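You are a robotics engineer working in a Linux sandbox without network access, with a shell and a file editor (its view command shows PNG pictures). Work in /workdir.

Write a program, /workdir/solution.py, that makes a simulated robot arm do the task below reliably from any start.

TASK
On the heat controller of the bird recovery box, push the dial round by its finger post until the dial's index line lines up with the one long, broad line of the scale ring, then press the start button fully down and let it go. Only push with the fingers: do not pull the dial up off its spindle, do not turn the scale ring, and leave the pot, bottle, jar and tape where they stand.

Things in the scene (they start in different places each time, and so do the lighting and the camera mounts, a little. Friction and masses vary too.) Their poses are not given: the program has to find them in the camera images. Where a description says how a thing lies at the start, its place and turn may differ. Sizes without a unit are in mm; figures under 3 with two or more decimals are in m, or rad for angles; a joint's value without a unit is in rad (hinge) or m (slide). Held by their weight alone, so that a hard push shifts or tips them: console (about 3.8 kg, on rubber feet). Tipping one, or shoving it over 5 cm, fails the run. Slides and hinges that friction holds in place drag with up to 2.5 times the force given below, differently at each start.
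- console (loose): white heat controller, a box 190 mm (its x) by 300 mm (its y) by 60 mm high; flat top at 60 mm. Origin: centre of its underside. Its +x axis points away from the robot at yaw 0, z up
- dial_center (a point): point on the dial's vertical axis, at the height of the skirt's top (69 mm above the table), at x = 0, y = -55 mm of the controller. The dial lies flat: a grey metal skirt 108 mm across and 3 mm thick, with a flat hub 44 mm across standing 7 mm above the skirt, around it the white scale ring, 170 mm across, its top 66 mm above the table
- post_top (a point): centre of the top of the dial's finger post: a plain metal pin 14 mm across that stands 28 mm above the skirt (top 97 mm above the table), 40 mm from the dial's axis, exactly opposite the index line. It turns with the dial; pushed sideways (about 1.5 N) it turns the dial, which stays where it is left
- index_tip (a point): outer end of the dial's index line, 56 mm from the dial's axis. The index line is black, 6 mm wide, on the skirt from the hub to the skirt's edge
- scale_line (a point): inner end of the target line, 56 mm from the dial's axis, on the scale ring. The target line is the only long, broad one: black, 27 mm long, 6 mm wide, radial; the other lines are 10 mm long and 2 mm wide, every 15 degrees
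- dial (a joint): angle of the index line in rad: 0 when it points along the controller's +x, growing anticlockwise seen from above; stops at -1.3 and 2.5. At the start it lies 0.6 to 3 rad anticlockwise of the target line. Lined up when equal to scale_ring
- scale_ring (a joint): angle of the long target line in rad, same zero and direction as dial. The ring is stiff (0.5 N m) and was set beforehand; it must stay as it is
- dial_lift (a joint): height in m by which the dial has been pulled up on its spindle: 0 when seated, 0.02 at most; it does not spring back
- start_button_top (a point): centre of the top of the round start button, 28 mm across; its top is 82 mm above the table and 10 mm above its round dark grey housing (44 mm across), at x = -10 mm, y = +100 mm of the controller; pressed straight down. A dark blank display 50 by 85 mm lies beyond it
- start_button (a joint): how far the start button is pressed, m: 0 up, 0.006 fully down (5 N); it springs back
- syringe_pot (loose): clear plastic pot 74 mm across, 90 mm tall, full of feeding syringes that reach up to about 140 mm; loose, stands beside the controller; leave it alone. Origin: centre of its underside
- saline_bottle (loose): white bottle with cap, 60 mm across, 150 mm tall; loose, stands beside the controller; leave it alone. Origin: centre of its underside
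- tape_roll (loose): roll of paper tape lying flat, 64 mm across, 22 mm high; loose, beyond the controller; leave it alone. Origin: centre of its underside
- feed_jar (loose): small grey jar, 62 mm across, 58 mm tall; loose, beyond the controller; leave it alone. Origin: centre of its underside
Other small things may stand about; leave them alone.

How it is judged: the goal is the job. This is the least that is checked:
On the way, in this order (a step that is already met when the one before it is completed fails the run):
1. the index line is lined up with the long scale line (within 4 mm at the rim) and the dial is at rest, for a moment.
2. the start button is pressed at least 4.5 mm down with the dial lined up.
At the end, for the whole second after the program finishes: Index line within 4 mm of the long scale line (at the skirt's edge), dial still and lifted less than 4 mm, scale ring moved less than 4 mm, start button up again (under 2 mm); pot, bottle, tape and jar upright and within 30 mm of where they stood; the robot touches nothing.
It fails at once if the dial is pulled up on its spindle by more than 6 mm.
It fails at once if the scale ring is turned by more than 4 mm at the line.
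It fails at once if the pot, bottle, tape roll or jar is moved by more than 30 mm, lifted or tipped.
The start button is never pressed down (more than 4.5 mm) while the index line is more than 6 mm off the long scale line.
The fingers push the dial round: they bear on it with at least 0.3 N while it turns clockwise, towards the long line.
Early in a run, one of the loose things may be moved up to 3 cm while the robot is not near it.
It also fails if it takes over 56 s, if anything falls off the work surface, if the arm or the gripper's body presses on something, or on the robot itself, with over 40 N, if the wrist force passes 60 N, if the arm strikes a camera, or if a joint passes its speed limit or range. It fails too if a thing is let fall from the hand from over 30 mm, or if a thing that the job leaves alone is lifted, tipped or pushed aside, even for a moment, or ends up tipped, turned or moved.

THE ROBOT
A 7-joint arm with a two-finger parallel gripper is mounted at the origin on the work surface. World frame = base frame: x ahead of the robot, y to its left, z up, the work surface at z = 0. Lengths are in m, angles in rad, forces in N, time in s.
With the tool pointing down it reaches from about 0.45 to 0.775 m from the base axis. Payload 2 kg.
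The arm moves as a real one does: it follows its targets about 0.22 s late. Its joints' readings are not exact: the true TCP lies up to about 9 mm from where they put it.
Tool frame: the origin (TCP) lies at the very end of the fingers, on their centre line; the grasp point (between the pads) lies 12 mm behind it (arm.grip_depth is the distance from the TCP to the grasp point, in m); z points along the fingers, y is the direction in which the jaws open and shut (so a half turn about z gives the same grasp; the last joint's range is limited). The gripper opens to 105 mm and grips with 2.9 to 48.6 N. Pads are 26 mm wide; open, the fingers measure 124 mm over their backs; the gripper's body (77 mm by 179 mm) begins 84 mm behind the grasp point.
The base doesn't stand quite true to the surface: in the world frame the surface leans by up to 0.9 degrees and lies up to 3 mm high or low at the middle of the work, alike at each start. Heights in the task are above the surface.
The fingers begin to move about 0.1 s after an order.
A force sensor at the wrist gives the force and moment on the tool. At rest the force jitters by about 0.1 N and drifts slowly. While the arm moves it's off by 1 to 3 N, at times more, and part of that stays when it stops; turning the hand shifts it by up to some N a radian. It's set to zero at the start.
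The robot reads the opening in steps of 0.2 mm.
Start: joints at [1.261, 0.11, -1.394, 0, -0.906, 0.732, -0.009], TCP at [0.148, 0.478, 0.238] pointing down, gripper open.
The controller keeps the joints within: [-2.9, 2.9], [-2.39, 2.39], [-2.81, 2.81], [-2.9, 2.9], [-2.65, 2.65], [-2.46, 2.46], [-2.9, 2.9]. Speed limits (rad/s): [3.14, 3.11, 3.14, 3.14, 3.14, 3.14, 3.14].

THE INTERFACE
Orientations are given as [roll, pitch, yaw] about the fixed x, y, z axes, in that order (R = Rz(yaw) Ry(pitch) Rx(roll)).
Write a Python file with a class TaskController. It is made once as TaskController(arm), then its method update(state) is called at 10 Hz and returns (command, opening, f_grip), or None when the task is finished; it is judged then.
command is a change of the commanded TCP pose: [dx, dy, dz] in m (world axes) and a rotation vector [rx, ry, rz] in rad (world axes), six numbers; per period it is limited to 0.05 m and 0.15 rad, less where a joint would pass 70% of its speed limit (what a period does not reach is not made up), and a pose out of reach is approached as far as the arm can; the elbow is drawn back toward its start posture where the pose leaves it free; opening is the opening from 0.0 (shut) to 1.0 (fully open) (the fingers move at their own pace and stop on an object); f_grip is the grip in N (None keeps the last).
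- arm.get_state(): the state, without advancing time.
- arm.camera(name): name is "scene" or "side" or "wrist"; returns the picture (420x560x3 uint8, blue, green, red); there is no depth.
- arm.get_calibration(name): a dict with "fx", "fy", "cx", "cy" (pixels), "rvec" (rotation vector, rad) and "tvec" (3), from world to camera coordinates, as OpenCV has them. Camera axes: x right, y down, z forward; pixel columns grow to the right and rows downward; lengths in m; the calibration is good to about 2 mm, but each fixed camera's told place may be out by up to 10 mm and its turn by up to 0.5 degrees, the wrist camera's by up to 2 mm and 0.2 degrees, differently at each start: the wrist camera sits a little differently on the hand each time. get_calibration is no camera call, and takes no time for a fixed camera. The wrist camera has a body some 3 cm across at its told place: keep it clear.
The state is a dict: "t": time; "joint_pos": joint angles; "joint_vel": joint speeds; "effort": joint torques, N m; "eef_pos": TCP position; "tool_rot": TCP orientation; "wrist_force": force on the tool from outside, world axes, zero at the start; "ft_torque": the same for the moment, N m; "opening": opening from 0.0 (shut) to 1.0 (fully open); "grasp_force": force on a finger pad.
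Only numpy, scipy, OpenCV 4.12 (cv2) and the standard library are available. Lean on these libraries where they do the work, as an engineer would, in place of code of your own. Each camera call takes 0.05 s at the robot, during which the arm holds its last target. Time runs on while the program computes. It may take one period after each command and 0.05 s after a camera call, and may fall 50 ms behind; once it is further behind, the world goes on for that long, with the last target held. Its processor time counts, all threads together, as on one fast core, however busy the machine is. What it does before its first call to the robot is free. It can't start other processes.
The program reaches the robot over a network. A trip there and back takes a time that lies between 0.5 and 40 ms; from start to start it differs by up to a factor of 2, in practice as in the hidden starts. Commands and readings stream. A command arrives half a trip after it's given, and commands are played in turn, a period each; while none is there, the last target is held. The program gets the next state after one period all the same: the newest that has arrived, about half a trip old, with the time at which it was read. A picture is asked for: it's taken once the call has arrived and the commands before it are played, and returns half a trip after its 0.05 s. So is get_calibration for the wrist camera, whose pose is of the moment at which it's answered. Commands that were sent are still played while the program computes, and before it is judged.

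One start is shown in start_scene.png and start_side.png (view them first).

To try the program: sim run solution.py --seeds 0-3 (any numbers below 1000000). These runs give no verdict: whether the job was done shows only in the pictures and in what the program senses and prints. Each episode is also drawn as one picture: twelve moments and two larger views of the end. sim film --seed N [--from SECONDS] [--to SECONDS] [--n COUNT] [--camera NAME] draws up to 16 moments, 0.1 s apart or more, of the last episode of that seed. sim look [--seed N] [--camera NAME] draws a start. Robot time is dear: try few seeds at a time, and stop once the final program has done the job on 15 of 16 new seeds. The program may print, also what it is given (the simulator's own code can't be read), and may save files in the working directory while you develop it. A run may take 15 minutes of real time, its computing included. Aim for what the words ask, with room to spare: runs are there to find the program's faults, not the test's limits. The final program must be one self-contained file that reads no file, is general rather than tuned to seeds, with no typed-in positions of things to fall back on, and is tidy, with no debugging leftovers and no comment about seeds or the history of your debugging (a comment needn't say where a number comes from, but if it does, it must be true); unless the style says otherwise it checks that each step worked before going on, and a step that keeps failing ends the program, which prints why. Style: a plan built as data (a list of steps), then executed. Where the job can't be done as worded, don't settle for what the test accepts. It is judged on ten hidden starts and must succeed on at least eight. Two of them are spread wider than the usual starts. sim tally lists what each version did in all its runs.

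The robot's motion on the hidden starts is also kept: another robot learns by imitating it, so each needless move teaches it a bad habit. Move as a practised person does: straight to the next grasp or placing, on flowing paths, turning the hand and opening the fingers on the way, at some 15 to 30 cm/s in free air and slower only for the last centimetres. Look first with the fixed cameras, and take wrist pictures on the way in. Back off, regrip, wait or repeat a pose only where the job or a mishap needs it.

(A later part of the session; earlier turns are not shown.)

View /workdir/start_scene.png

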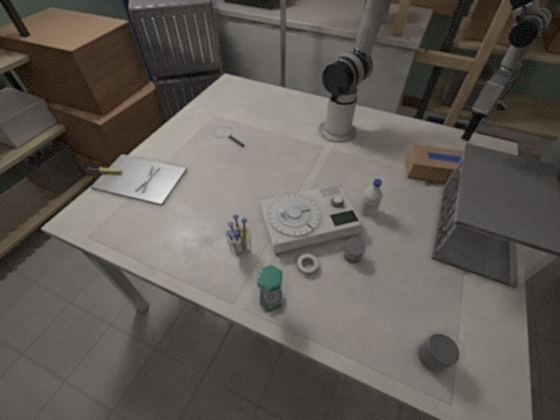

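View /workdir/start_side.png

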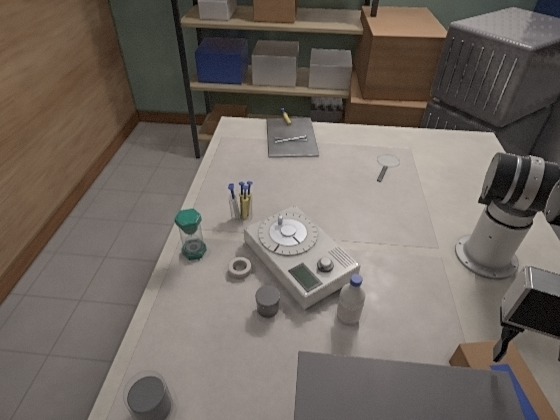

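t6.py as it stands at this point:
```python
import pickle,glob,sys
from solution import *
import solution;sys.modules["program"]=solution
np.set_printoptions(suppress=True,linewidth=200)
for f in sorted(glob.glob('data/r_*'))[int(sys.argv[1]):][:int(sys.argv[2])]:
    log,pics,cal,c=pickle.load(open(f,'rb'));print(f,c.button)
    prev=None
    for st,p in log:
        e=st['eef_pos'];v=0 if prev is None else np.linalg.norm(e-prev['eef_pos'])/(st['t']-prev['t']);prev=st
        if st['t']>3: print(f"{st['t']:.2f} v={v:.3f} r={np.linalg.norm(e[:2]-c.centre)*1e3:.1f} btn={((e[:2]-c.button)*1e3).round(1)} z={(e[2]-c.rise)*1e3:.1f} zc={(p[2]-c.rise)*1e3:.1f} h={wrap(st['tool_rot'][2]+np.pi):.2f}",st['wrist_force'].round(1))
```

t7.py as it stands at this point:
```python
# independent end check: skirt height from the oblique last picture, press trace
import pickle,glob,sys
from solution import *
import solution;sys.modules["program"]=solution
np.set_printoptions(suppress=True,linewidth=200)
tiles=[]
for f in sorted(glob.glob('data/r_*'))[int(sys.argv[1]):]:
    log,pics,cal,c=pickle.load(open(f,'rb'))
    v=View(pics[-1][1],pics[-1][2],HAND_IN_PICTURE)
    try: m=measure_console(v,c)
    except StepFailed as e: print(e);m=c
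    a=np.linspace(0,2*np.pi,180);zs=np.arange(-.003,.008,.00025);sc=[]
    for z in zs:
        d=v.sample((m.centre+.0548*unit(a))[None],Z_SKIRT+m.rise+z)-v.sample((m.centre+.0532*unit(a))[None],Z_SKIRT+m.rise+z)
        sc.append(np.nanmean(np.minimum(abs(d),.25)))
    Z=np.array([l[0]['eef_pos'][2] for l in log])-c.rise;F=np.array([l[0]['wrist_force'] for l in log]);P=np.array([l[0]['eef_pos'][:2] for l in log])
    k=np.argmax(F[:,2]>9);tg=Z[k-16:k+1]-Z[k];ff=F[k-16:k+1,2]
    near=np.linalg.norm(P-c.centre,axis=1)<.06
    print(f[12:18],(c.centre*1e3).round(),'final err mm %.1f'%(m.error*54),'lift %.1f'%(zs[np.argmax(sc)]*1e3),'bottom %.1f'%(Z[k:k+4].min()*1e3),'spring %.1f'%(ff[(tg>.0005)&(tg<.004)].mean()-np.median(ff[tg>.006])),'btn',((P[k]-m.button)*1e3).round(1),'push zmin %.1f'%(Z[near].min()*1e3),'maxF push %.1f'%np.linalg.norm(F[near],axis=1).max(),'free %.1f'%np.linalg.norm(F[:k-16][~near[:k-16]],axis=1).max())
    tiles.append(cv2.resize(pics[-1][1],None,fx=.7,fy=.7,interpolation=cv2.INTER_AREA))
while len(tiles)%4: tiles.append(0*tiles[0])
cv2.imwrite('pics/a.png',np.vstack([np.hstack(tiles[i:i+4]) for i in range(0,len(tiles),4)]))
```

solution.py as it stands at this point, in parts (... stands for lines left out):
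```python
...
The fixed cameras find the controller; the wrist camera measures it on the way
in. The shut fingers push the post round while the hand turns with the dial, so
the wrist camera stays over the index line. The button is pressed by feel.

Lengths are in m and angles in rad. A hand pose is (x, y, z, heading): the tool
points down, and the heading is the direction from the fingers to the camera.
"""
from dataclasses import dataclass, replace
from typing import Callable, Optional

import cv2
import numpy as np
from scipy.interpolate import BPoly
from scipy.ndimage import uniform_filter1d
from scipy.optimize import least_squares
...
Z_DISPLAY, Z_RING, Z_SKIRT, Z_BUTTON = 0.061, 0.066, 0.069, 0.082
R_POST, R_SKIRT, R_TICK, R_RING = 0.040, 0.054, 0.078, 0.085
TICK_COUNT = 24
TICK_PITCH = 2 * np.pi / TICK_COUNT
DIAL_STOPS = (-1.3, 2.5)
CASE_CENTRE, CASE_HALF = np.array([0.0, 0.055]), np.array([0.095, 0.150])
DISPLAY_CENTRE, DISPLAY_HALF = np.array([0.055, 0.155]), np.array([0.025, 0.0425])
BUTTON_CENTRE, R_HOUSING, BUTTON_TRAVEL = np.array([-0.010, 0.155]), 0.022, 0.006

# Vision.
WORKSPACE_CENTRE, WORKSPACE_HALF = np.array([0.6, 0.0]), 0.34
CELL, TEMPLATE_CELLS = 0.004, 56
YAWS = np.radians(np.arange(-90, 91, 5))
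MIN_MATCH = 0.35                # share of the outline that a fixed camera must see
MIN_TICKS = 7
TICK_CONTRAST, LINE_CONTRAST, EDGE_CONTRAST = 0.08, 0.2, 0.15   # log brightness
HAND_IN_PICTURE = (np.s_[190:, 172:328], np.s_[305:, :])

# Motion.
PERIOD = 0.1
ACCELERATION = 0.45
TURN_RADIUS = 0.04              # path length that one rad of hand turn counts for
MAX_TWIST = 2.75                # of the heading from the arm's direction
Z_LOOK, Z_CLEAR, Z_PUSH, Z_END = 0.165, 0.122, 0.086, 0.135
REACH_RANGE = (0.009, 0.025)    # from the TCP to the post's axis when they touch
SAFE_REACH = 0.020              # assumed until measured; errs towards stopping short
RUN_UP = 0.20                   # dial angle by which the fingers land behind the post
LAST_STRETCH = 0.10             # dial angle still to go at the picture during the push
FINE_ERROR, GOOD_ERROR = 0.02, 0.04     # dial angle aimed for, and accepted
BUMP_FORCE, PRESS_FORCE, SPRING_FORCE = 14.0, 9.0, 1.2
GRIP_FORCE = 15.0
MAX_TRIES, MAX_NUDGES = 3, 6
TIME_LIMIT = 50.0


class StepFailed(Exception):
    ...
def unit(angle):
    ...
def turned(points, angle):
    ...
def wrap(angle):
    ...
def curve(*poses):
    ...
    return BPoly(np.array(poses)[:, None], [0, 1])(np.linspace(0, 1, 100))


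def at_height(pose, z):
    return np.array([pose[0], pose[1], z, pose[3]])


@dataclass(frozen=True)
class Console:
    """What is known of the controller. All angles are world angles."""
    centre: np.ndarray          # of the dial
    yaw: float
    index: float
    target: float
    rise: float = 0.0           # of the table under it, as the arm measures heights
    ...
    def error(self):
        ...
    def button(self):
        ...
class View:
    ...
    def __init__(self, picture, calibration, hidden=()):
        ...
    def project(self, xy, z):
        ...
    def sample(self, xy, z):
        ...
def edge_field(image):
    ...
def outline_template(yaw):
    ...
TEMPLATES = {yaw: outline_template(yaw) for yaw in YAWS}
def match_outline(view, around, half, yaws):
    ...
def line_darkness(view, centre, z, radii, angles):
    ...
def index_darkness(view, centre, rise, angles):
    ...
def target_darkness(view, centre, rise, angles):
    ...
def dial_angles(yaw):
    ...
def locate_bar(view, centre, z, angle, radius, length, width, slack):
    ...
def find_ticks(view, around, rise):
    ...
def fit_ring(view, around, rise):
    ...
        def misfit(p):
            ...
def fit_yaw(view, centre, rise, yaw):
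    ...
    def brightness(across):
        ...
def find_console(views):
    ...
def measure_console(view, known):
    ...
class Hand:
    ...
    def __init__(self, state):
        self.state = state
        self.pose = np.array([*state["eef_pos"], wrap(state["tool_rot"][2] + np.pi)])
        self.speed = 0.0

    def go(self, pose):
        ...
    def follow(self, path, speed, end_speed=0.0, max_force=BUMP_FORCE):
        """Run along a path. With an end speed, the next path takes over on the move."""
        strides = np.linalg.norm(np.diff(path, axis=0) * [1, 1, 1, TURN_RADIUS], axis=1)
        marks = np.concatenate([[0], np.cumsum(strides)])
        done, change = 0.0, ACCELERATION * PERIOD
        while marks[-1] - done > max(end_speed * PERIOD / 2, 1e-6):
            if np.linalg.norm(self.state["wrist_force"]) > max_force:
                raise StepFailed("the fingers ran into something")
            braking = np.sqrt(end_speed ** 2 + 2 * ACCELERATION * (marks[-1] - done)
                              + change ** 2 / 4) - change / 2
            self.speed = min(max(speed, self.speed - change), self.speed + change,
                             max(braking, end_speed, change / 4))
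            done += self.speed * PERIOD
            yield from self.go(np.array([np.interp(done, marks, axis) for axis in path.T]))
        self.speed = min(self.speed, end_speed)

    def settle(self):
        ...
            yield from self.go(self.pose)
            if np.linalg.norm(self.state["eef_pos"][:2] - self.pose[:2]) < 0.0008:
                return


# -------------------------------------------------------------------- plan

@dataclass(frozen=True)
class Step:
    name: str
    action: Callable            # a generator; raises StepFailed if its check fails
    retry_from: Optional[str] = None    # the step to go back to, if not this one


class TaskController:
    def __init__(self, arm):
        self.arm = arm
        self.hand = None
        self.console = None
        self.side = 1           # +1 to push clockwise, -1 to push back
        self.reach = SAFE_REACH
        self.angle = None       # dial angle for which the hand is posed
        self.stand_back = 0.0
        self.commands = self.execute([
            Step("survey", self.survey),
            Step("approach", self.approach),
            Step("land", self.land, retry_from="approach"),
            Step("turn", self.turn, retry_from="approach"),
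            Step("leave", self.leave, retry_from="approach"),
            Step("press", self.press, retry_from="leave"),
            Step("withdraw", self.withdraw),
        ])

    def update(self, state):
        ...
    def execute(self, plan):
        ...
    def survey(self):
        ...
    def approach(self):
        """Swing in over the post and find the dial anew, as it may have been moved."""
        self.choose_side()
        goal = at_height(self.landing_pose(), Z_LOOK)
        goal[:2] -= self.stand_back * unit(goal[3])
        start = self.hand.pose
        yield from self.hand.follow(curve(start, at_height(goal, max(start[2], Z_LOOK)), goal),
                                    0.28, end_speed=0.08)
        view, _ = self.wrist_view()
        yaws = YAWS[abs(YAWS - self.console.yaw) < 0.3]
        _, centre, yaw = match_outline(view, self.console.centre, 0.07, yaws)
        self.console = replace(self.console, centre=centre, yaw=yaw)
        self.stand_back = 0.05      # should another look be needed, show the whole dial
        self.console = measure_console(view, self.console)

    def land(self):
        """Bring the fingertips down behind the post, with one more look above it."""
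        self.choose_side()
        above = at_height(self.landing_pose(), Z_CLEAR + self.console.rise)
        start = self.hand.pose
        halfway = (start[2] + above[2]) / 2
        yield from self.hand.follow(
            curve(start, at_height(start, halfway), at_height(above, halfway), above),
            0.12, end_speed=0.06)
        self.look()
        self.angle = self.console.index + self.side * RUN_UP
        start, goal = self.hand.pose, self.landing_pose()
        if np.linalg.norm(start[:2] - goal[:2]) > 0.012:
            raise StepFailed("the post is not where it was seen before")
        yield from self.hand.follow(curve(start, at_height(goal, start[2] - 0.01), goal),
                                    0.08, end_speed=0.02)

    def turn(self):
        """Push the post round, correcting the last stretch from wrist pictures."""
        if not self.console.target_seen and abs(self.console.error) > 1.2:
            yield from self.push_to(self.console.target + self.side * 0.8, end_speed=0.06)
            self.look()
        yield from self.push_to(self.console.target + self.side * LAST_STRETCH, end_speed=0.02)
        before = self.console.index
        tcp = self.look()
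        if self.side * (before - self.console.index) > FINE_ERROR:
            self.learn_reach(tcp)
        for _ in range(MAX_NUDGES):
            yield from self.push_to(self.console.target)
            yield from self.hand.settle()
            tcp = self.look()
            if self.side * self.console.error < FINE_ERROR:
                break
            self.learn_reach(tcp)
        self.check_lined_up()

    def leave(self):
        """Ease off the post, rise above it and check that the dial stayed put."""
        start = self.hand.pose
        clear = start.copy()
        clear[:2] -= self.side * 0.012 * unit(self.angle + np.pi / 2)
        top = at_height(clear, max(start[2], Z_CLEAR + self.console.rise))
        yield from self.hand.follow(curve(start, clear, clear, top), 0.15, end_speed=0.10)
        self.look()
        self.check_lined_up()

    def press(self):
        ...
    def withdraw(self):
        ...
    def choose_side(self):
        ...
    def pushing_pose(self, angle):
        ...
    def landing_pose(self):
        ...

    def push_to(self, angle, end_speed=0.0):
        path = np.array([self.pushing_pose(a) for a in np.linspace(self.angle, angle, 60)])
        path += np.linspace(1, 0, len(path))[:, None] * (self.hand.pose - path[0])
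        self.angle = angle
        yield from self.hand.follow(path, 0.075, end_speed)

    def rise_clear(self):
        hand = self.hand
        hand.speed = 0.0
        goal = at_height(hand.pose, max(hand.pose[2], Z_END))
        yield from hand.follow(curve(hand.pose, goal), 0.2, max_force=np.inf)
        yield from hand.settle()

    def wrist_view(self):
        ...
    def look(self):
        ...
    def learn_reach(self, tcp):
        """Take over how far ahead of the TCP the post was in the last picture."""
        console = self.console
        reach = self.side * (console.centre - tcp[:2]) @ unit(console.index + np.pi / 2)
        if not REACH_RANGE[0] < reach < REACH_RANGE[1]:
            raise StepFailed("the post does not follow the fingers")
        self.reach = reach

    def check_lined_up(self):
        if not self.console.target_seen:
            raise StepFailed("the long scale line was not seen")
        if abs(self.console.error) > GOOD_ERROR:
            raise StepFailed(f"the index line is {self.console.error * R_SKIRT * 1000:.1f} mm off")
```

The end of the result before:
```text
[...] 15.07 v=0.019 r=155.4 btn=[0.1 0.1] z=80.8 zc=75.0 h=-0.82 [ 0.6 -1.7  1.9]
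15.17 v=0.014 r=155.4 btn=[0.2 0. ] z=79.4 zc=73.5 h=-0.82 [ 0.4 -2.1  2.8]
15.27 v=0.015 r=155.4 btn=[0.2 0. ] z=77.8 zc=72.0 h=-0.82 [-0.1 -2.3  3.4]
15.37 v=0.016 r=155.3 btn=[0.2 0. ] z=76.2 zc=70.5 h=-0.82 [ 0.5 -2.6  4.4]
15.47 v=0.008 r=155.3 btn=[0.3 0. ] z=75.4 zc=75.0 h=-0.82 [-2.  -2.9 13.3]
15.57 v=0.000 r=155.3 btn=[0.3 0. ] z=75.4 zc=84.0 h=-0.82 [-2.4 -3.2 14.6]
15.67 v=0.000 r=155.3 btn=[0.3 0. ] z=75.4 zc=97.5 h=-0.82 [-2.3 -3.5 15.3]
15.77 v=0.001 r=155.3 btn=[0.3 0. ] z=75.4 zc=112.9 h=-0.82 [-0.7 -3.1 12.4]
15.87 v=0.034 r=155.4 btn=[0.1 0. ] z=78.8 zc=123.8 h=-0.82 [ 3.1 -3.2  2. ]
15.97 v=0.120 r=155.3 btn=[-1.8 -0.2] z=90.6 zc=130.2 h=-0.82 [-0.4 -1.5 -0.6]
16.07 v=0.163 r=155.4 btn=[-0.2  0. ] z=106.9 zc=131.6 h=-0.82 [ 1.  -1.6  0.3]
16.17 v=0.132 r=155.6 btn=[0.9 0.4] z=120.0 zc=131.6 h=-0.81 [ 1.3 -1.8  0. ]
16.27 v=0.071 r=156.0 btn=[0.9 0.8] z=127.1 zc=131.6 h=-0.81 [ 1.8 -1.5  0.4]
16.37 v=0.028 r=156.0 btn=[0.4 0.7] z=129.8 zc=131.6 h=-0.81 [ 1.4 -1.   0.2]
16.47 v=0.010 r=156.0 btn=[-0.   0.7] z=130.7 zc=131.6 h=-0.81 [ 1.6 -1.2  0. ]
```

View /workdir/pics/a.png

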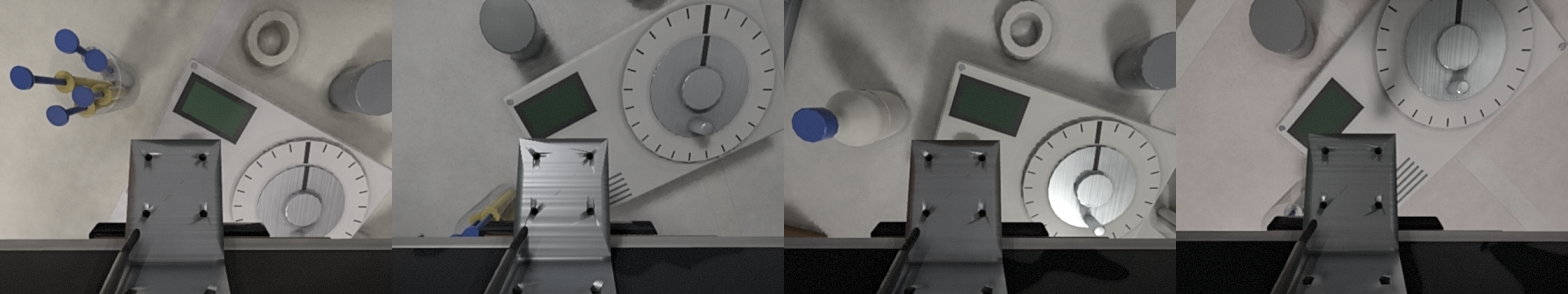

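```bash
cd /workdir; python3 - <<'E'
s=open('solution.py').read()
def rep(a,b,n=1):
    global s
    assert s.count(a)==n,a
    s=s.replace(a,b)
rep("FINE_ERROR, GOOD_ERROR = 0.02, 0.04     # dial angle aimed for, and accepted",
"""CREEP = 0.015                   # dial angle that the arm adds as it comes to rest
FINE_ERROR, GOOD_ERROR = 0.03, 0.048    # shortfall worth a nudge; largest error accepted""")
rep("        self.angle = None       # dial angle for which the hand is posed","        self.angle = None       # dial angle for which the hand is posed, while at the post")
rep("        self.angle = self.console.index + self.side * RUN_UP\n        start, goal","        start, goal")
rep('''from wrist pictures."""
''','''from wrist pictures."""
        self.angle = self.console.index + self.side * RUN_UP
''')
rep("tcp = self.look()","seen_from = self.look()",2)
rep("self.learn_reach(tcp)","self.learn_reach(seen_from)",2)
rep("yield from self.push_to(self.console.target)\n","yield from self.push_to(self.console.target + self.side * CREEP)\n")
a=s.index('        """Ease off the post, rise');b=s.index("        self.look()\n        self.check_lined_up()")
s=s[:a]+'''        """Get clear of the post and check that the dial stayed put."""
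        yield from self.hand.follow(self.way_up(Z_CLEAR), 0.15, end_speed=0.10)
'''+s[b:]
a=s.index("    def rise_clear");b=s.index("    def check_lined_up")
s=s[:a]+'''    def way_up(self, height):
        """Path up to a height. It eases off the post first, so as not to drag the dial up."""
        start = self.hand.pose
        clear = start.copy()
        if self.angle is not None:
            clear[:2] -= self.side * 0.012 * unit(self.angle + np.pi / 2)
            self.angle = None
        return curve(start, clear, clear, clear, at_height(clear, max(start[2], height)))

    def rise_clear(self):
        self.hand.speed = 0.0
        yield from self.hand.follow(self.way_up(Z_END), 0.2, max_force=np.inf)
        yield from self.hand.settle()

    def wrist_view(self):
        """A wrist picture, and the arm's state when it was taken."""
        calibration = self.arm.get_calibration("wrist")
        state = self.arm.get_state()
        return View(self.arm.camera("wrist"), calibration, HAND_IN_PICTURE), state

    def look(self):
        view, state = self.wrist_view()
        self.console = measure_console(view, self.console)
        return state

    def learn_reach(self, state):
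        """Take over how far the post stood from the TCP, square to the finger's back."""
        post = self.console.centre - R_POST * unit(self.console.index)
        x, y, _, heading = hand_pose(state)
        reach = self.side * (post - [x, y]) @ unit(heading + np.pi / 2)
        if not REACH_RANGE[0] < reach < REACH_RANGE[1]:
            raise StepFailed("the post does not follow the fingers")
        self.reach = reach

'''+s[b:]
rep("self.way_up(Z_CLEAR)","self.way_up(Z_CLEAR + self.console.rise)")
rep('np.array([*state["eef_pos"], wrap(state["tool_rot"][2] + np.pi)])','hand_pose(state)')
rep('''@dataclass(frozen=True)
class Console''','''def hand_pose(state):
    return np.array([*state["eef_pos"], wrap(state["tool_rot"][2] + np.pi)])


@dataclass(frozen=True)
class Console''')
open('solution.py','w').write(s)
t=open('t7.py').read()
t=t.replace("except StepFailed as e: print(e);m=c","""except StepFailed as e:
        ce,ri,ls=fit_ring(v,c.centre,c.rise);b=locate_bar(v,ce,Z_SKIRT+ri,c.index,.031,.008,.006,.002)
        m=replace(c,centre=ce,rise=ri,target=c.target+wrap(ls-c.target)[abs(wrap(ls-c.target)).argmin()],index=np.arctan2(*(b-ce)[::-1]) if b is not None else np.nan)
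    cam=-v.rotation.T@v.shift;k=(cam[:2]-m.centre)@unit(m.index+np.pi/2)/(cam[2]-.07)
    lift2=-(m.error-c.error)*40/k""").replace("'bottom","'lift2 %.1f'%lift2,'bottom")
open('t7.py','w').write(t)
E
python3 t7.py -4; cat solution.py tail.py > dev.py; sim run dev.py --seeds 2-5; python3 t7.py -4;python3 t6.py -1 1 | sed -n 35,62p
```

```text
148369 [ 570. -199.] final err mm -0.6 lift 0.0 lift2 0.5 bottom 73.3 spring 3.9 btn [-0.2 -2. ] push zmin 80.7 maxF push 6.7 free 3.0
148369 [581.  16.] final err mm -1.4 lift -0.5 lift2 0.5 bottom 73.8 spring 4.1 btn [ 0.3 -0.9] push zmin 80.4 maxF push 6.3 free 3.0
148378 [471.  39.] final err mm -0.6 lift -1.5 lift2 0.3 bottom 73.8 spring 3.8 btn [ 1.2 -2.2] push zmin 81.0 maxF push 4.2 free 3.4
148404 [674. -60.] final err mm -0.8 lift -1.5 lift2 1.7 bottom 75.4 spring 3.4 btn [ 0.6 -0.6] push zmin 79.8 maxF push 7.5 free 3.6
seed 2: ran (12.37 s, 0.31 s of it while the program computed)
  peaks (forces smoothed over 0.04 s; joint_speed as a share of its limit): {'wrist_N': 16.9, 'joint_speed': 0.41}
  printed:
      survey Console(centre=array([ 0.626, -0.1  ]), yaw=np.float64(-0.17453292519943295), index=np.float64(1.61546707480057), target=np.float64(-0.2645329251994317), rise=0.0, target_seen=False)
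      t=3.7 c=[ 620.8 -119.9] dz=2.4 yaw=-0.215 ix=1.618 tg=-0.274 err=102.2mm seen=False reach=20.0 cpu=0.03
      t=4.2 c=[ 620.2 -119.7] dz=2.2 yaw=-0.215 ix=1.617 tg=-0.275 err=102.2mm seen=False reach=20.0 cpu=0.02
      t=5.8 c=[ 619.1 -119.8] dz=3.0 yaw=-0.215 ix=0.952 tg=-0.278 err=66.4mm seen=True reach=20.0 cpu=0.02
      t=6.5 c=[ 618.6 -119.2] dz=3.5 yaw=-0.215 ix=0.327 tg=-0.278 err=32.7mm seen=True reach=20.0 cpu=0.02
      t=7.3 c=[ 618.5 -118.7] dz=4.0 yaw=-0.214 ix=-0.253 tg=-0.274 err=1.1mm seen=True reach=14.7 cpu=0.02
      t=7.9 c=[ 618.4 -118.6] dz=3.3 yaw=-0.213 ix=-0.262 tg=-0.274 err=0.7mm seen=True reach=14.7 cpu=0.02
    done: start pressed with the index line 0.7 mm from the long line
      file 17992149264 maxFz 16.2 minz 75.6 J7 2.06
seed 3: ran (12.47 s, 0.31 s of it while the program computed)
  peaks (forces smoothed over 0.04 s; joint_speed as a share of its limit): {'wrist_N': 18.37, 'joint_speed': 0.43}
  printed:
      survey Console(centre=array([ 0.548, -0.13 ]), yaw=np.float64(0.2617993877991494), index=np.float64(1.811799387799152), target=np.float64(-0.52820061220085), rise=0.0, target_seen=False)
      t=3.6 c=[ 547.7 -134.7] dz=4.1 yaw=0.279 ix=1.813 tg=-0.490 err=124.4mm seen=False reach=20.0 cpu=0.02
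      t=4.1 c=[ 548.4 -135.8] dz=3.6 yaw=0.281 ix=1.815 tg=-0.489 err=124.4mm seen=False reach=20.0 cpu=0.02
      t=6.0 c=[ 549.  -136.1] dz=4.1 yaw=0.280 ix=0.727 tg=-0.487 err=65.6mm seen=True reach=20.0 cpu=0.02
      t=6.7 c=[ 549.  -136.1] dz=4.5 yaw=0.280 ix=0.046 tg=-0.487 err=28.8mm seen=True reach=20.0 cpu=0.02
      t=7.5 c=[ 549. -136.] dz=5.0 yaw=0.282 ix=-0.479 tg=-0.488 err=0.5mm seen=True reach=15.4 cpu=0.02
      t=8.0 c=[ 549. -136.] dz=4.9 yaw=0.282 ix=-0.486 tg=-0.488 err=0.1mm seen=True reach=15.4 cpu=0.02
    done: start pressed with the index line 0.1 mm from the long line
      file 17992149247 maxFz 17.8 minz 73.0 J7 2.29
seed 4: ran (11.78 s, 0.31 s of it while the program computed)
  peaks (forces smoothed over 0.04 s; joint_speed as a share of its limit): {'wrist_N': 21.05, 'joint_speed': 0.42}
  printed:
      survey Console(centre=array([ 0.582, -0.058]), yaw=np.float64(-0.04363323129985824), index=np.float64(1.4663667687001445), target=np.float64(-0.07363323129985694), rise=0.0, target_seen=False)
      t=3.5 c=[590.5 -66.9] dz=1.7 yaw=-0.013 ix=1.465 tg=-0.064 err=82.6mm seen=False reach=20.0 cpu=0.02
      t=4.0 c=[590.5 -66.9] dz=1.0 yaw=-0.014 ix=1.467 tg=-0.063 err=82.7mm seen=False reach=20.0 cpu=0.02
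      t=5.3 c=[591.1 -67.1] dz=1.4 yaw=-0.014 ix=1.130 tg=-0.053 err=63.9mm seen=True reach=20.0 cpu=0.02
      t=6.0 c=[591.3 -67.4] dz=1.8 yaw=-0.014 ix=0.487 tg=-0.062 err=29.6mm seen=True reach=20.0 cpu=0.02
      t=6.8 c=[591.3 -67.4] dz=2.3 yaw=-0.014 ix=-0.049 tg=-0.063 err=0.8mm seen=True reach=15.1 cpu=0.02
      t=7.3 c=[591.3 -67.4] dz=2.2 yaw=-0.014 ix=-0.057 tg=-0.063 err=0.3mm seen=True reach=15.1 cpu=0.02
    done: start pressed with the index line 0.3 mm from the long line
      file 17992149242 maxFz 20.8 minz 75.8 J7 1.84
seed 5: ran (12.9 s, 0.33 s of it while the program computed)
  peaks (forces smoothed over 0.04 s; joint_speed as a share of its limit): {'wrist_N': 13.59, 'joint_speed': 0.44}
  printed:
      survey Console(centre=array([ 0.67 , -0.052]), yaw=np.float64(0.0), index=np.float64(1.4900000000000027), target=np.float64(-0.8099999999999994), rise=0.0, target_seen=False)
      t=3.7 c=[672.5 -56.1] dz=3.6 yaw=0.011 ix=1.497 tg=-0.815 err=124.8mm seen=False reach=20.0 cpu=0.02
      t=4.2 c=[673.2 -56.8] dz=2.4 yaw=0.012 ix=1.499 tg=-0.813 err=124.9mm seen=False reach=20.0 cpu=0.02
      t=6.1 c=[674.9 -59. ] dz=3.0 yaw=0.013 ix=0.456 tg=-0.811 err=68.5mm seen=True reach=20.0 cpu=0.02
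      t=6.8 c=[674.2 -59.9] dz=3.7 yaw=0.012 ix=-0.294 tg=-0.813 err=28.0mm seen=True reach=20.0 cpu=0.02
      t=8.0 c=[673.8 -60. ] dz=3.9 yaw=0.013 ix=-0.834 tg=-0.813 err=-1.1mm seen=True reach=15.2 cpu=0.02
      t=8.5 c=[673.8 -60. ] dz=4.0 yaw=0.013 ix=-0.833 tg=-0.813 err=-1.1mm seen=True reach=15.2 cpu=0.02
    done: start pressed with the index line 1.1 mm from the long line
      file 17992149236 maxFz 13.3 minz 74.8 J7 1.84
seed 2 drawn, picture: /workdir/pics/film_28_2.png
seed 3 drawn, picture: /workdir/pics/film_28_3.png
seed 4 drawn, picture: /workdir/pics/film_28_4.png
seed 5 drawn, picture: /workdir/pics/film_28_5.png
4 run
149236 [674. -60.] final err mm -2.1 lift -1.5 lift2 2.0 bottom 74.8 spring 3.3 btn [ 0.6 -0.7] push zmin 79.2 maxF push 7.5 free 3.6
149241 [591. -67.] final err mm -0.1 lift 0.0 lift2 0.5 bottom 75.8 spring 4.0 btn [-0.1 -1.3] push zmin 80.5 maxF push 6.1 free 2.5
149247 [ 549. -136.] final err mm -0.4 lift 0.0 lift2 0.9 bottom 73.0 spring 3.5 btn [-0.3 -1.2] push zmin 80.5 maxF push 6.1 free 3.6
149264 [ 618. -119.] final err mm -0.1 lift 0.0 lift2 0.9 bottom 75.6 spring 4.0 btn [ 0.2 -1.1] push zmin 80.3 maxF push 6.5 free 2.9
6.47 v=0.059 r=46.8 btn=[ -60.5 -181.7] z=81.5 zc=86.0 h=0.03 [-0.2 -3.  -0.9]
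6.62 v=0.048 r=46.6 btn=[ -64.2 -175.5] z=81.4 zc=86.2 h=-0.11 [-2.1 -5.3 -2.7]
6.72 v=0.042 r=46.3 btn=[ -65.8 -171.6] z=81.4 zc=86.2 h=-0.18 [-1.6 -3.5 -2.7]
6.82 v=0.043 r=45.8 btn=[ -66.7 -167.4] z=81.4 zc=86.2 h=-0.22 [-1.8 -3.1 -0.6]
6.92 v=0.029 r=45.3 btn=[ -67.  -164.5] z=81.6 zc=86.2 h=-0.25 [-3.  -3.6 -1.2]
7.02 v=0.028 r=43.9 btn=[ -66.1 -162.2] z=82.9 zc=86.2 h=-0.26 [-1.8 -3.2 -1.9]
7.12 v=0.027 r=42.9 btn=[ -65.4 -160.3] z=84.6 zc=86.2 h=-0.26 [-1.2 -3.  -1.8]
7.22 v=0.017 r=42.4 btn=[ -65.1 -159. ] z=85.6 zc=86.2 h=-0.26 [-1.5 -2.7 -1.9]
7.32 v=0.009 r=42.2 btn=[ -65.  -158.3] z=86.1 zc=86.2 h=-0.26 [-2.1 -3.  -2. ]
7.47 v=0.003 r=42.2 btn=[ -65.1 -157.9] z=86.4 zc=89.7 h=-0.26 [-1.1 -2.7 -1.7]
7.57 v=0.002 r=42.3 btn=[ -65.2 -157.9] z=86.6 zc=103.2 h=-0.26 [-0.9 -2.6 -1.3]
7.67 v=0.020 r=43.3 btn=[ -65.9 -159.4] z=87.6 zc=117.7 h=-0.26 [-0.2  0.  -0.1]
7.77 v=0.062 r=46.8 btn=[ -68.9 -163. ] z=91.9 zc=122.7 h=-0.26 [-2.2 -0.  -1.3]
7.87 v=0.118 r=47.6 btn=[ -69.  -166.1] z=103.2 zc=131.6 h=-0.26 [-2.5 -0.7  0. ]
8.03 v=0.101 r=46.5 btn=[ -67.2 -168.3] z=119.0 zc=136.3 h=-0.26 [-0.8 -0.5  0.7]
8.12 v=0.057 r=46.4 btn=[ -67.3 -167.7] z=124.6 zc=139.1 h=-0.27 [-0.6 -0.7  0.9]
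8.22 v=0.112 r=40.7 btn=[ -63.4 -159.5] z=131.2 zc=140.5 h=-0.27 [-1.6 -1.7  0.3]
8.32 v=0.194 r=34.4 btn=[ -55.8 -143.3] z=138.8 zc=140.7 h=-0.27 [-1.1 -0.6  0.5]
8.43 v=0.215 r=39.1 btn=[ -48.1 -123.6] z=142.7 zc=139.6 h=-0.26 [ 0.3 -1.7  0.2]
8.53 v=0.213 r=53.4 btn=[ -41.3 -103.4] z=143.8 zc=136.9 h=-0.26 [ 0.7 -1.1  0.2]
8.62 v=0.213 r=71.3 btn=[-34.6 -83.2] z=143.8 zc=131.3 h=-0.26 [-0.6 -0.8 -1.2]
8.72 v=0.218 r=90.6 btn=[-26.2 -63. ] z=142.8 zc=120.5 h=-0.26 [ 1.7 -0.9 -2. ]
8.82 v=0.218 r=110.6 btn=[-18.  -43.1] z=139.8 zc=106.9 h=-0.26 [-1.3 -1.3  0.2]
8.93 v=0.209 r=129.3 btn=[-10.1 -24.9] z=133.2 zc=96.3 h=-0.26 [-1.   0.5  0.1]
9.03 v=0.180 r=142.9 btn=[ -6.2 -11.7] z=121.7 zc=90.1 h=-0.26 [-1.8 -0.7 -0.3]
9.12 v=0.137 r=150.6 btn=[-1.5 -4.6] z=110.9 zc=87.1 h=-0.26 [ 0.1 -0.9 -0.3]
9.22 v=0.094 r=153.7 btn=[ 1.2 -1.8] z=102.3 zc=84.1 h=-0.26 [ 0.5 -0.3 -1.8]
9.32 v=0.076 r=154.5 btn=[ 0.6 -1. ] z=94.8 zc=81.1 h=-0.26 [-0.1 -0.2 -0.3]
```

```bash
cd /workdir; sed -i 's|max(end_speed \* PERIOD / 2, 1e-6)|max(0.9 * end_speed * PERIOD, 1e-6)|' solution.py; cat solution.py > dev2.py; cat >> dev2.py <<'E'
_B=TaskController
class TaskController(_B):
    def stereo(s,tag):
        c=s.console;h=s.hand;out=[]
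        for sg in (-1,1):
            p=np.array([*(c.centre-.07*unit(c.index)+sg*.09*unit(c.index+np.pi/2)),.19,c.index])
            yield from h.follow(curve(h.pose,at_height(h.pose,.2),at_height(p,.2),p),.25);yield from h.settle();yield from h.settle()
            v,_=s.wrist_view();m=measure_console(v,c);cam=-v.rotation.T@v.shift
            out.append((m.error*40,(cam[:2]-m.centre)@unit(m.index+np.pi/2)/(cam[2]-.07)))
        print(tag,'index height above model mm',-(out[1][0]-out[0][0])/(out[1][1]-out[0][1]),out)
    def approach(s):
        yield from super().approach(); s.hand.speed=0; yield from s.stereo('before'); s.stand_back=0; yield from super().approach()
    def withdraw(s):
        yield from super().withdraw(); yield from s.stereo('after')
        h=s.hand
        for r,z in ((.7,.22),(.8,.2),(.83,.16),(.6,.2),(.37,.2),(.37,.086)):
            p=np.array([*(r*unit(-.55)),z,0.]);yield from h.follow(curve(h.pose,p),.25);yield from h.settle();yield from h.settle()
            print(r,z,((h.state['eef_pos']-p[:3])*1e3).round(1),h.state['joint_pos'].round(2))
E
sim run dev2.py --seeds 5
```

```text
seed 5: ran (36.51 s, 0.33 s of it while the program computed)
  peaks (forces smoothed over 0.04 s; joint_speed as a share of its limit): {'wrist_N': 13.75, 'joint_speed': 0.44}
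  printed:
    before index height above model mm -0.04013151259143073 [(np.float64(92.4532468976264), np.float64(-0.31974688801525536)), (np.float64(92.47750215742647), np.float64(0.28464747027889453))]
    after index height above model mm 0.2691044115027419 [(np.float64(0.12603175831624736), np.float64(-0.3186337947578713)), (np.float64(-0.03517211449315383), np.float64(0.28040459301585974))]
    0.7 0.22 [0.3 0.4 0.8] [-0.56  0.67 -0.75  0.   -0.7   1.03 -0.56]
    0.8 0.2 [ 0.4 -0.5 -0.7] [-0.56  1.1  -0.19  0.   -0.38  1.47 -0.56]
    0.83 0.16 [-2.   0.8  0.3] [-0.56  1.31 -0.    0.   -0.    1.82 -0.56]
    0.6 0.2 [-1.8  1.4  0. ] [-0.56  0.35 -1.25  0.   -0.61  0.93 -0.56]
    0.37 0.2 [-1.9  1.5  0.7] [-0.56 -0.25 -1.82  0.   -0.93  0.65 -0.56]
    0.37 0.086 [-1.9  1.5 -0.1] [-0.56 -0.15 -2.    0.   -0.86  0.43 -0.56]
    done: start pressed with the index line 0.0 mm from the long line
seed 5 drawn, picture: /workdir/pics/film_29_5.png
1 run
```

```bash
cd /workdir; python3 - <<'E'
s=open('solution.py').read()
def rep(a,b,n=1):
    global s
    assert s.count(a)==n,a
    s=s.replace(a,b)
rep("MIN_MATCH = 0.35                # share of the outline that a fixed camera must see","MIN_MATCH, MIN_WRIST_MATCH = 0.35, 0.25     # share of the outline that must be seen")
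rep("""        _, centre, yaw = match_outline(view, self.console.centre, 0.07, yaws)
        self.console = replace(self.console, centre=centre, yaw=yaw)
        self.stand_back = 0.05      # should another look be needed, show the whole dial
        self.console = measure_console(view, self.console)
""","""        score, centre, yaw = match_outline(view, self.console.centre, 0.07, yaws)
        self.stand_back = 0.04      # should another approach be needed, show the whole dial
        if score < MIN_WRIST_MATCH:
            raise StepFailed("the controller is not in the wrist picture")
        self.console = replace(self.console, centre=centre, yaw=yaw)
        with suppress(StepFailed):  # the hand may still hide the dial; the next look must not fail
            self.console = measure_console(view, self.console)
""")
rep("from dataclasses","from contextlib import suppress\nfrom dataclasses")
open('solution.py','w').write(s)
E
cat > t8.py <<'E'
import pickle,glob,sys
from solution import *
import solution;sys.modules["program"]=solution
for f in sorted(glob.glob('data/r_*'))[int(sys.argv[1]):]:
    log,pics,cal,c=pickle.load(open(f,'rb'));o=[]
    for i,(n,im,ca,k) in enumerate(pics[2:-1]):
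        v=View(im,ca,HAND_IN_PICTURE)
        try:m=measure_console(v,replace(k,centre=c.centre))
        except StepFailed: o.append('X');continue
        if i==0:o.append('match %.2f'%match_outline(v,k.centre,.07,YAWS[abs(YAWS-k.yaw)<.3])[0])
        a=dial_angles(m.yaw);d=index_darkness(v,m.centre,m.rise,a);t=target_darkness(v,m.centre,m.rise,a)
        o.append('%.2f/%.2f t%.2f/%.2f'%(d.max(),d[abs(a-m.index)>.25].max(),t.max(),t[abs(a-m.target)>.2].max()))
    print(' | '.join(o[:7]))
E
python3 t8.py 0
cat solution.py tail.py > dev3.py; cat >> dev3.py <<'E'
_f=find_console
def find_console(v):
    c=_f(v)
    if c.centre[0]>.6: return replace(c,centre=c.centre+.035*unit(c.index))
    if c.centre[1]>0: return replace(c,centre=c.centre+.035*unit(c.index+1.57),index=c.index-.9,target=c.target-.5)
    return replace(c,centre=c.centre+.035*unit(c.index-.6))
E
sim run dev3.py --seeds 11-13
```

```text
match 0.35 | 1.00/0.01 t1.01/0.01 | 0.93/0.00 t0.01/0.01 | 0.83/0.00 t1.07/0.01 | 0.88/0.01 t1.15/0.00
match 0.45 | 0.68/0.00 t0.01/0.01 | 0.62/0.00 t0.01/0.01 | 0.66/0.02 t0.79/0.01 | 0.62/0.01 t0.72/0.01 | 0.58/0.01 t0.80/0.01
match 0.46 | 1.02/0.00 t0.01/0.01 | 0.99/0.02 t1.06/0.00 | 0.94/0.00 t1.14/0.01 | 0.95/0.01 t1.15/0.01 | 0.96/0.01 t1.11/0.01
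match 0.48 | 0.98/0.00 t0.01/0.01 | 0.99/0.01 t0.01/0.01 | 1.00/0.01 t1.04/0.01 | 1.03/0.01 t1.05/0.01 | 1.09/0.01 t0.97/0.01 | 1.00/0.00 t0.99/0.01
match 0.34 | 1.10/0.01 t1.18/0.01 | 1.10/0.02 t1.18/0.01 | 0.97/0.02 t1.13/0.01 | 1.06/0.03 t1.14/0.01 | 0.98/0.02 t1.21/0.03
match 0.41 | 0.91/0.01 t0.00/0.00 | 0.88/0.01 t0.01/0.01 | 0.91/0.03 t1.16/0.01 | 0.84/0.01 t1.05/0.01 | 0.91/0.01 t1.10/0.01 | 0.93/0.05 t1.24/0.04
match 0.41 | 0.91/0.01 t0.00/0.00 | 0.88/0.01 t0.01/0.01 | 0.91/0.03 t1.16/0.01 | 0.84/0.01 t1.05/0.01 | 0.88/0.00 t1.11/0.01 | 0.90/0.00 t1.12/0.00
match 0.40 | 0.88/0.01 t0.00/0.00 | 0.89/0.01 t0.00/0.00 | 0.87/0.02 t0.78/0.01 | 0.88/0.01 t0.92/0.02 | 0.97/0.02 t1.05/0.02 | 0.91/0.01 t1.01/0.01
match 0.37 | 1.06/0.01 t0.01/0.01 | 1.02/0.01 t0.01/0.01 | 0.96/0.01 t1.16/0.00 | 0.96/0.01 t1.07/0.00 | 0.89/0.01 t1.09/0.00 | 0.92/0.01 t1.13/0.01
match 0.44 | 0.96/0.01 t0.01/0.01 | 0.94/0.01 t0.01/0.01 | 0.87/0.02 t1.15/0.00 | 1.01/0.02 t1.07/0.01 | 0.88/0.01 t1.16/0.01 | 0.90/0.02 t1.15/0.01
seed 11: ran (12.67 s, 0.31 s of it while the program computed)
  peaks (forces smoothed over 0.04 s; joint_speed as a share of its limit): {'wrist_N': 18.13, 'joint_speed': 0.43}
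  printed:
      survey Console(centre=array([ 0.53718442, -0.09157823]), yaw=np.float64(-0.30543261909900765), index=np.float64(1.7845673809009956), target=np.float64(-1.0154326190990068), rise=0.0, target_seen=False)
      t=4.1 c=[ 523.6 -127.2] dz=0.6 yaw=-0.300 ix=1.733 tg=-0.992 err=147.1mm seen=False reach=20.0 cpu=0.02
      t=6.3 c=[ 521.5 -126.7] dz=1.9 yaw=-0.318 ix=0.360 tg=-1.001 err=73.5mm seen=True reach=20.0 cpu=0.02
      t=7.0 c=[ 521.3 -125.4] dz=2.8 yaw=-0.317 ix=-0.417 tg=-1.002 err=31.6mm seen=True reach=20.0 cpu=0.02
      t=7.8 c=[ 521.5 -124.7] dz=3.2 yaw=-0.298 ix=-0.979 tg=-0.991 err=0.7mm seen=True reach=15.1 cpu=0.02
      t=8.3 c=[ 521.4 -124.8] dz=3.3 yaw=-0.298 ix=-0.992 tg=-0.991 err=-0.1mm seen=True reach=15.1 cpu=0.02
    done: start pressed with the index line 0.1 mm from the long line
      file 17992150295 maxFz 17.8 minz 75.0 J7 2.25
seed 12: ran (11.87 s, 0.3 s of it while the program computed)
  peaks (forces smoothed over 0.04 s; joint_speed as a share of its limit): {'wrist_N': 13.46, 'joint_speed': 0.43}
  printed:
      survey Console(centre=array([0.64703628, 0.11921446]), yaw=np.float64(0.0), index=np.float64(1.2500000000000024), target=np.float64(-0.389999999999999), rise=0.0, target_seen=False)
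      t=3.8 c=[638.3  77.6] dz=3.6 yaw=0.023 ix=1.359 tg=-0.386 err=94.2mm seen=False reach=20.0 cpu=0.02
      t=5.2 c=[639.2  77.3] dz=3.8 yaw=0.026 ix=0.931 tg=-0.385 err=71.1mm seen=True reach=20.0 cpu=0.02
      t=5.9 c=[639.5  77. ] dz=4.5 yaw=0.023 ix=0.178 tg=-0.385 err=30.4mm seen=True reach=20.0 cpu=0.02
      t=6.8 c=[639.4  76.9] dz=4.7 yaw=0.023 ix=-0.382 tg=-0.386 err=0.2mm seen=True reach=15.7 cpu=0.02
      t=7.3 c=[639.4  76.9] dz=4.8 yaw=0.023 ix=-0.394 tg=-0.386 err=-0.5mm seen=True reach=15.7 cpu=0.02
    done: start pressed with the index line 0.5 mm from the long line
      file 17992150276 maxFz 13.2 minz 73.0 J7 1.5
seed 13: ran (6.22 s, 0.31 s of it while the program computed)
  peaks (forces smoothed over 0.04 s; joint_speed as a share of its limit): {'wrist_N': 0.63, 'joint_speed': 0.21}
  printed:
      survey Console(centre=array([0.56020287, 0.06737324]), yaw=np.float64(-0.08726646259971647), index=np.float64(1.1027335374002871), target=np.float64(-1.437266462599716), rise=0.0, target_seen=False)
    step 'approach' failed: the controller is not in the wrist picture
    step 'approach' failed: the controller is not in the wrist picture
    step 'approach' failed: the controller is not in the wrist picture
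    giving up at step 'approach': the controller is not in the wrist picture
      file 17992150240 maxFz 1.3 minz 165.1 J7 1.33
seed 11 drawn, picture: /workdir/pics/film_32_11.png
seed 12 drawn, picture: /workdir/pics/film_32_12.png
seed 13 drawn, picture: /workdir/pics/film_32_13.png
3 run
```

```bash
cd /workdir; python3 - <<'E'
s=open('solution.py').read()
def rep(a,b,n=1):
    global s
    assert s.count(a)==n,a
    s=s.replace(a,b)
a=s.index("        self.stand_back = 0.04");b=s.index("    def land")
s=s[:a]+'''        self.stand_back = 0.04      # should another approach be needed, show more of the dial
        rough = replace(self.console, centre=centre, yaw=yaw)
        try:
            self.console = measure_console(view, rough)
        except StepFailed:
            if score < MIN_WRIST_MATCH:
                raise
            self.console = rough    # the hand still hides the dial; the next look will show it

'''+s[b:]
rep("from contextlib import suppress\n","")
rep("""        goal = at_height(self.landing_pose(), Z_LOOK)
""","""        goal = at_height(self.landing_pose(), Z_LOOK + self.stand_back)
""")
rep("max(start[2], Z_LOOK)","max(start[2], goal[2])")
open('solution.py','w').write(s)
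E
cat > t9.py <<'E'
import pickle,glob,sys
from solution import *
import solution;sys.modules["program"]=solution
f=sorted(glob.glob('data/r_*'))[-3];log,pics,cal,c=pickle.load(open(f,'rb'));T=[]
for n,im,ca,k in pics[2:5]:
    v=View(im,ca,HAND_IN_PICTURE);s,ce,y=match_outline(v,k.centre,.07,YAWS[abs(YAWS-k.yaw)<.3]);print(s,ce,y)
    try: print(measure_console(v,replace(k,centre=ce,yaw=y)))
    except StepFailed as e: print(e)
# how often does the outline put the dial within reach of the ring fit, on every logged wrist picture
for f in sorted(glob.glob('data/r_*')):
    log,pics,cal,c=pickle.load(open(f,'rb'))
    if not c.target_seen: continue
    o=[]
    for n,im,ca,k in pics[2:4]:
        v=View(im,ca,HAND_IN_PICTURE);s,ce,y=match_outline(v,c.centre+[.02,.02],.07,YAWS[abs(YAWS-k.yaw)<.3]);o+=[s,np.linalg.norm(ce-c.centre)*1e3,y-c.yaw]
    print(np.round(o,2))
E
python3 t9.py;  cat solution.py tail.py > d; sed -n '/^_f=find/,$p' dev3.py >> d; mv d dev3.py; sim run dev3.py --seeds 13
```

```text
0.21181892 [0.60020287 0.07137324] -0.08726646259971647
Console(centre=array([0.59941806, 0.07559469]), yaw=np.float64(-0.09913102403614128), index=np.float64(1.9511175961225775), target=np.float64(-0.8909274025212384), rise=np.float64(0.004025684186047692), target_seen=np.True_)
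0.14438783 [0.60020287 0.07937324] -0.17453292519943295
Console(centre=array([0.59949422, 0.07541414]), yaw=np.float64(-0.17453292519943295), index=np.float64(1.9554415119574589), target=np.float64(-0.8896261904167967), rise=np.float64(0.0035039983398277154), target_seen=np.True_)
0.15082319 [0.60020287 0.07537324] -0.08726646259971647
Console(centre=array([0.59949323, 0.07523507]), yaw=np.float64(-0.08726646259971647), index=np.float64(1.9552167938347926), target=np.float64(-0.8893723071391849), rise=np.float64(0.003693008802559573), target_seen=np.True_)
[ 0.37  4.   -0.02  0.24  5.66 -0.02]
[ 0.41  4.   -0.04  0.37  4.   -0.04]
[ 0.49  5.66 -0.02  0.31  4.   -0.02]
[0.45 0.   0.02 0.37 4.   0.02]
[ 0.35  4.   -0.06  0.22  4.   -0.06]
[ 0.42  4.   -0.01  0.3   4.   -0.01]
[ 0.41  4.   -0.01  0.3   4.   -0.01]
[0.38 0.   0.01 0.24 0.   0.01]
[ 0.4   4.   -0.02  0.23  4.   -0.02]
[ 0.45  4.   -0.05  0.33  4.   -0.05]
[ 0.41  5.66 -0.02  0.25  4.   -0.02]
[ 0.47  4.   -0.05  0.45  4.   -0.05]
seed 13: ran (12.52 s, 0.31 s of it while the program computed)
  peaks (forces smoothed over 0.04 s; joint_speed as a share of its limit): {'wrist_N': 16.31, 'joint_speed': 0.43}
  printed:
      survey Console(centre=array([0.56020287, 0.06737324]), yaw=np.float64(-0.08726646259971647), index=np.float64(1.1027335374002871), target=np.float64(-1.437266462599716), rise=0.0, target_seen=False)
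      t=3.1 c=[599.4  75.6] dz=4.0 yaw=-0.099 ix=1.951 tg=-0.891 err=153.5mm seen=True reach=20.0 cpu=0.02
      t=4.0 c=[598.9  76.5] dz=3.0 yaw=-0.099 ix=1.953 tg=-0.891 err=153.6mm seen=True reach=20.0 cpu=0.02
      t=6.9 c=[597.6  75. ] dz=4.2 yaw=-0.099 ix=-0.505 tg=-0.891 err=20.9mm seen=True reach=20.0 cpu=0.02
      t=7.6 c=[597.3  75.3] dz=4.2 yaw=-0.097 ix=-0.885 tg=-0.892 err=0.4mm seen=True reach=15.0 cpu=0.02
      t=8.0 c=[597.3  75.2] dz=4.3 yaw=-0.097 ix=-0.896 tg=-0.891 err=-0.3mm seen=True reach=15.0 cpu=0.02
    done: start pressed with the index line 0.3 mm from the long line
      file 17992150564 maxFz 16.0 minz 73.2 J7 2.07
seed 13 drawn, picture: /workdir/pics/film_33_13.png
1 run
```

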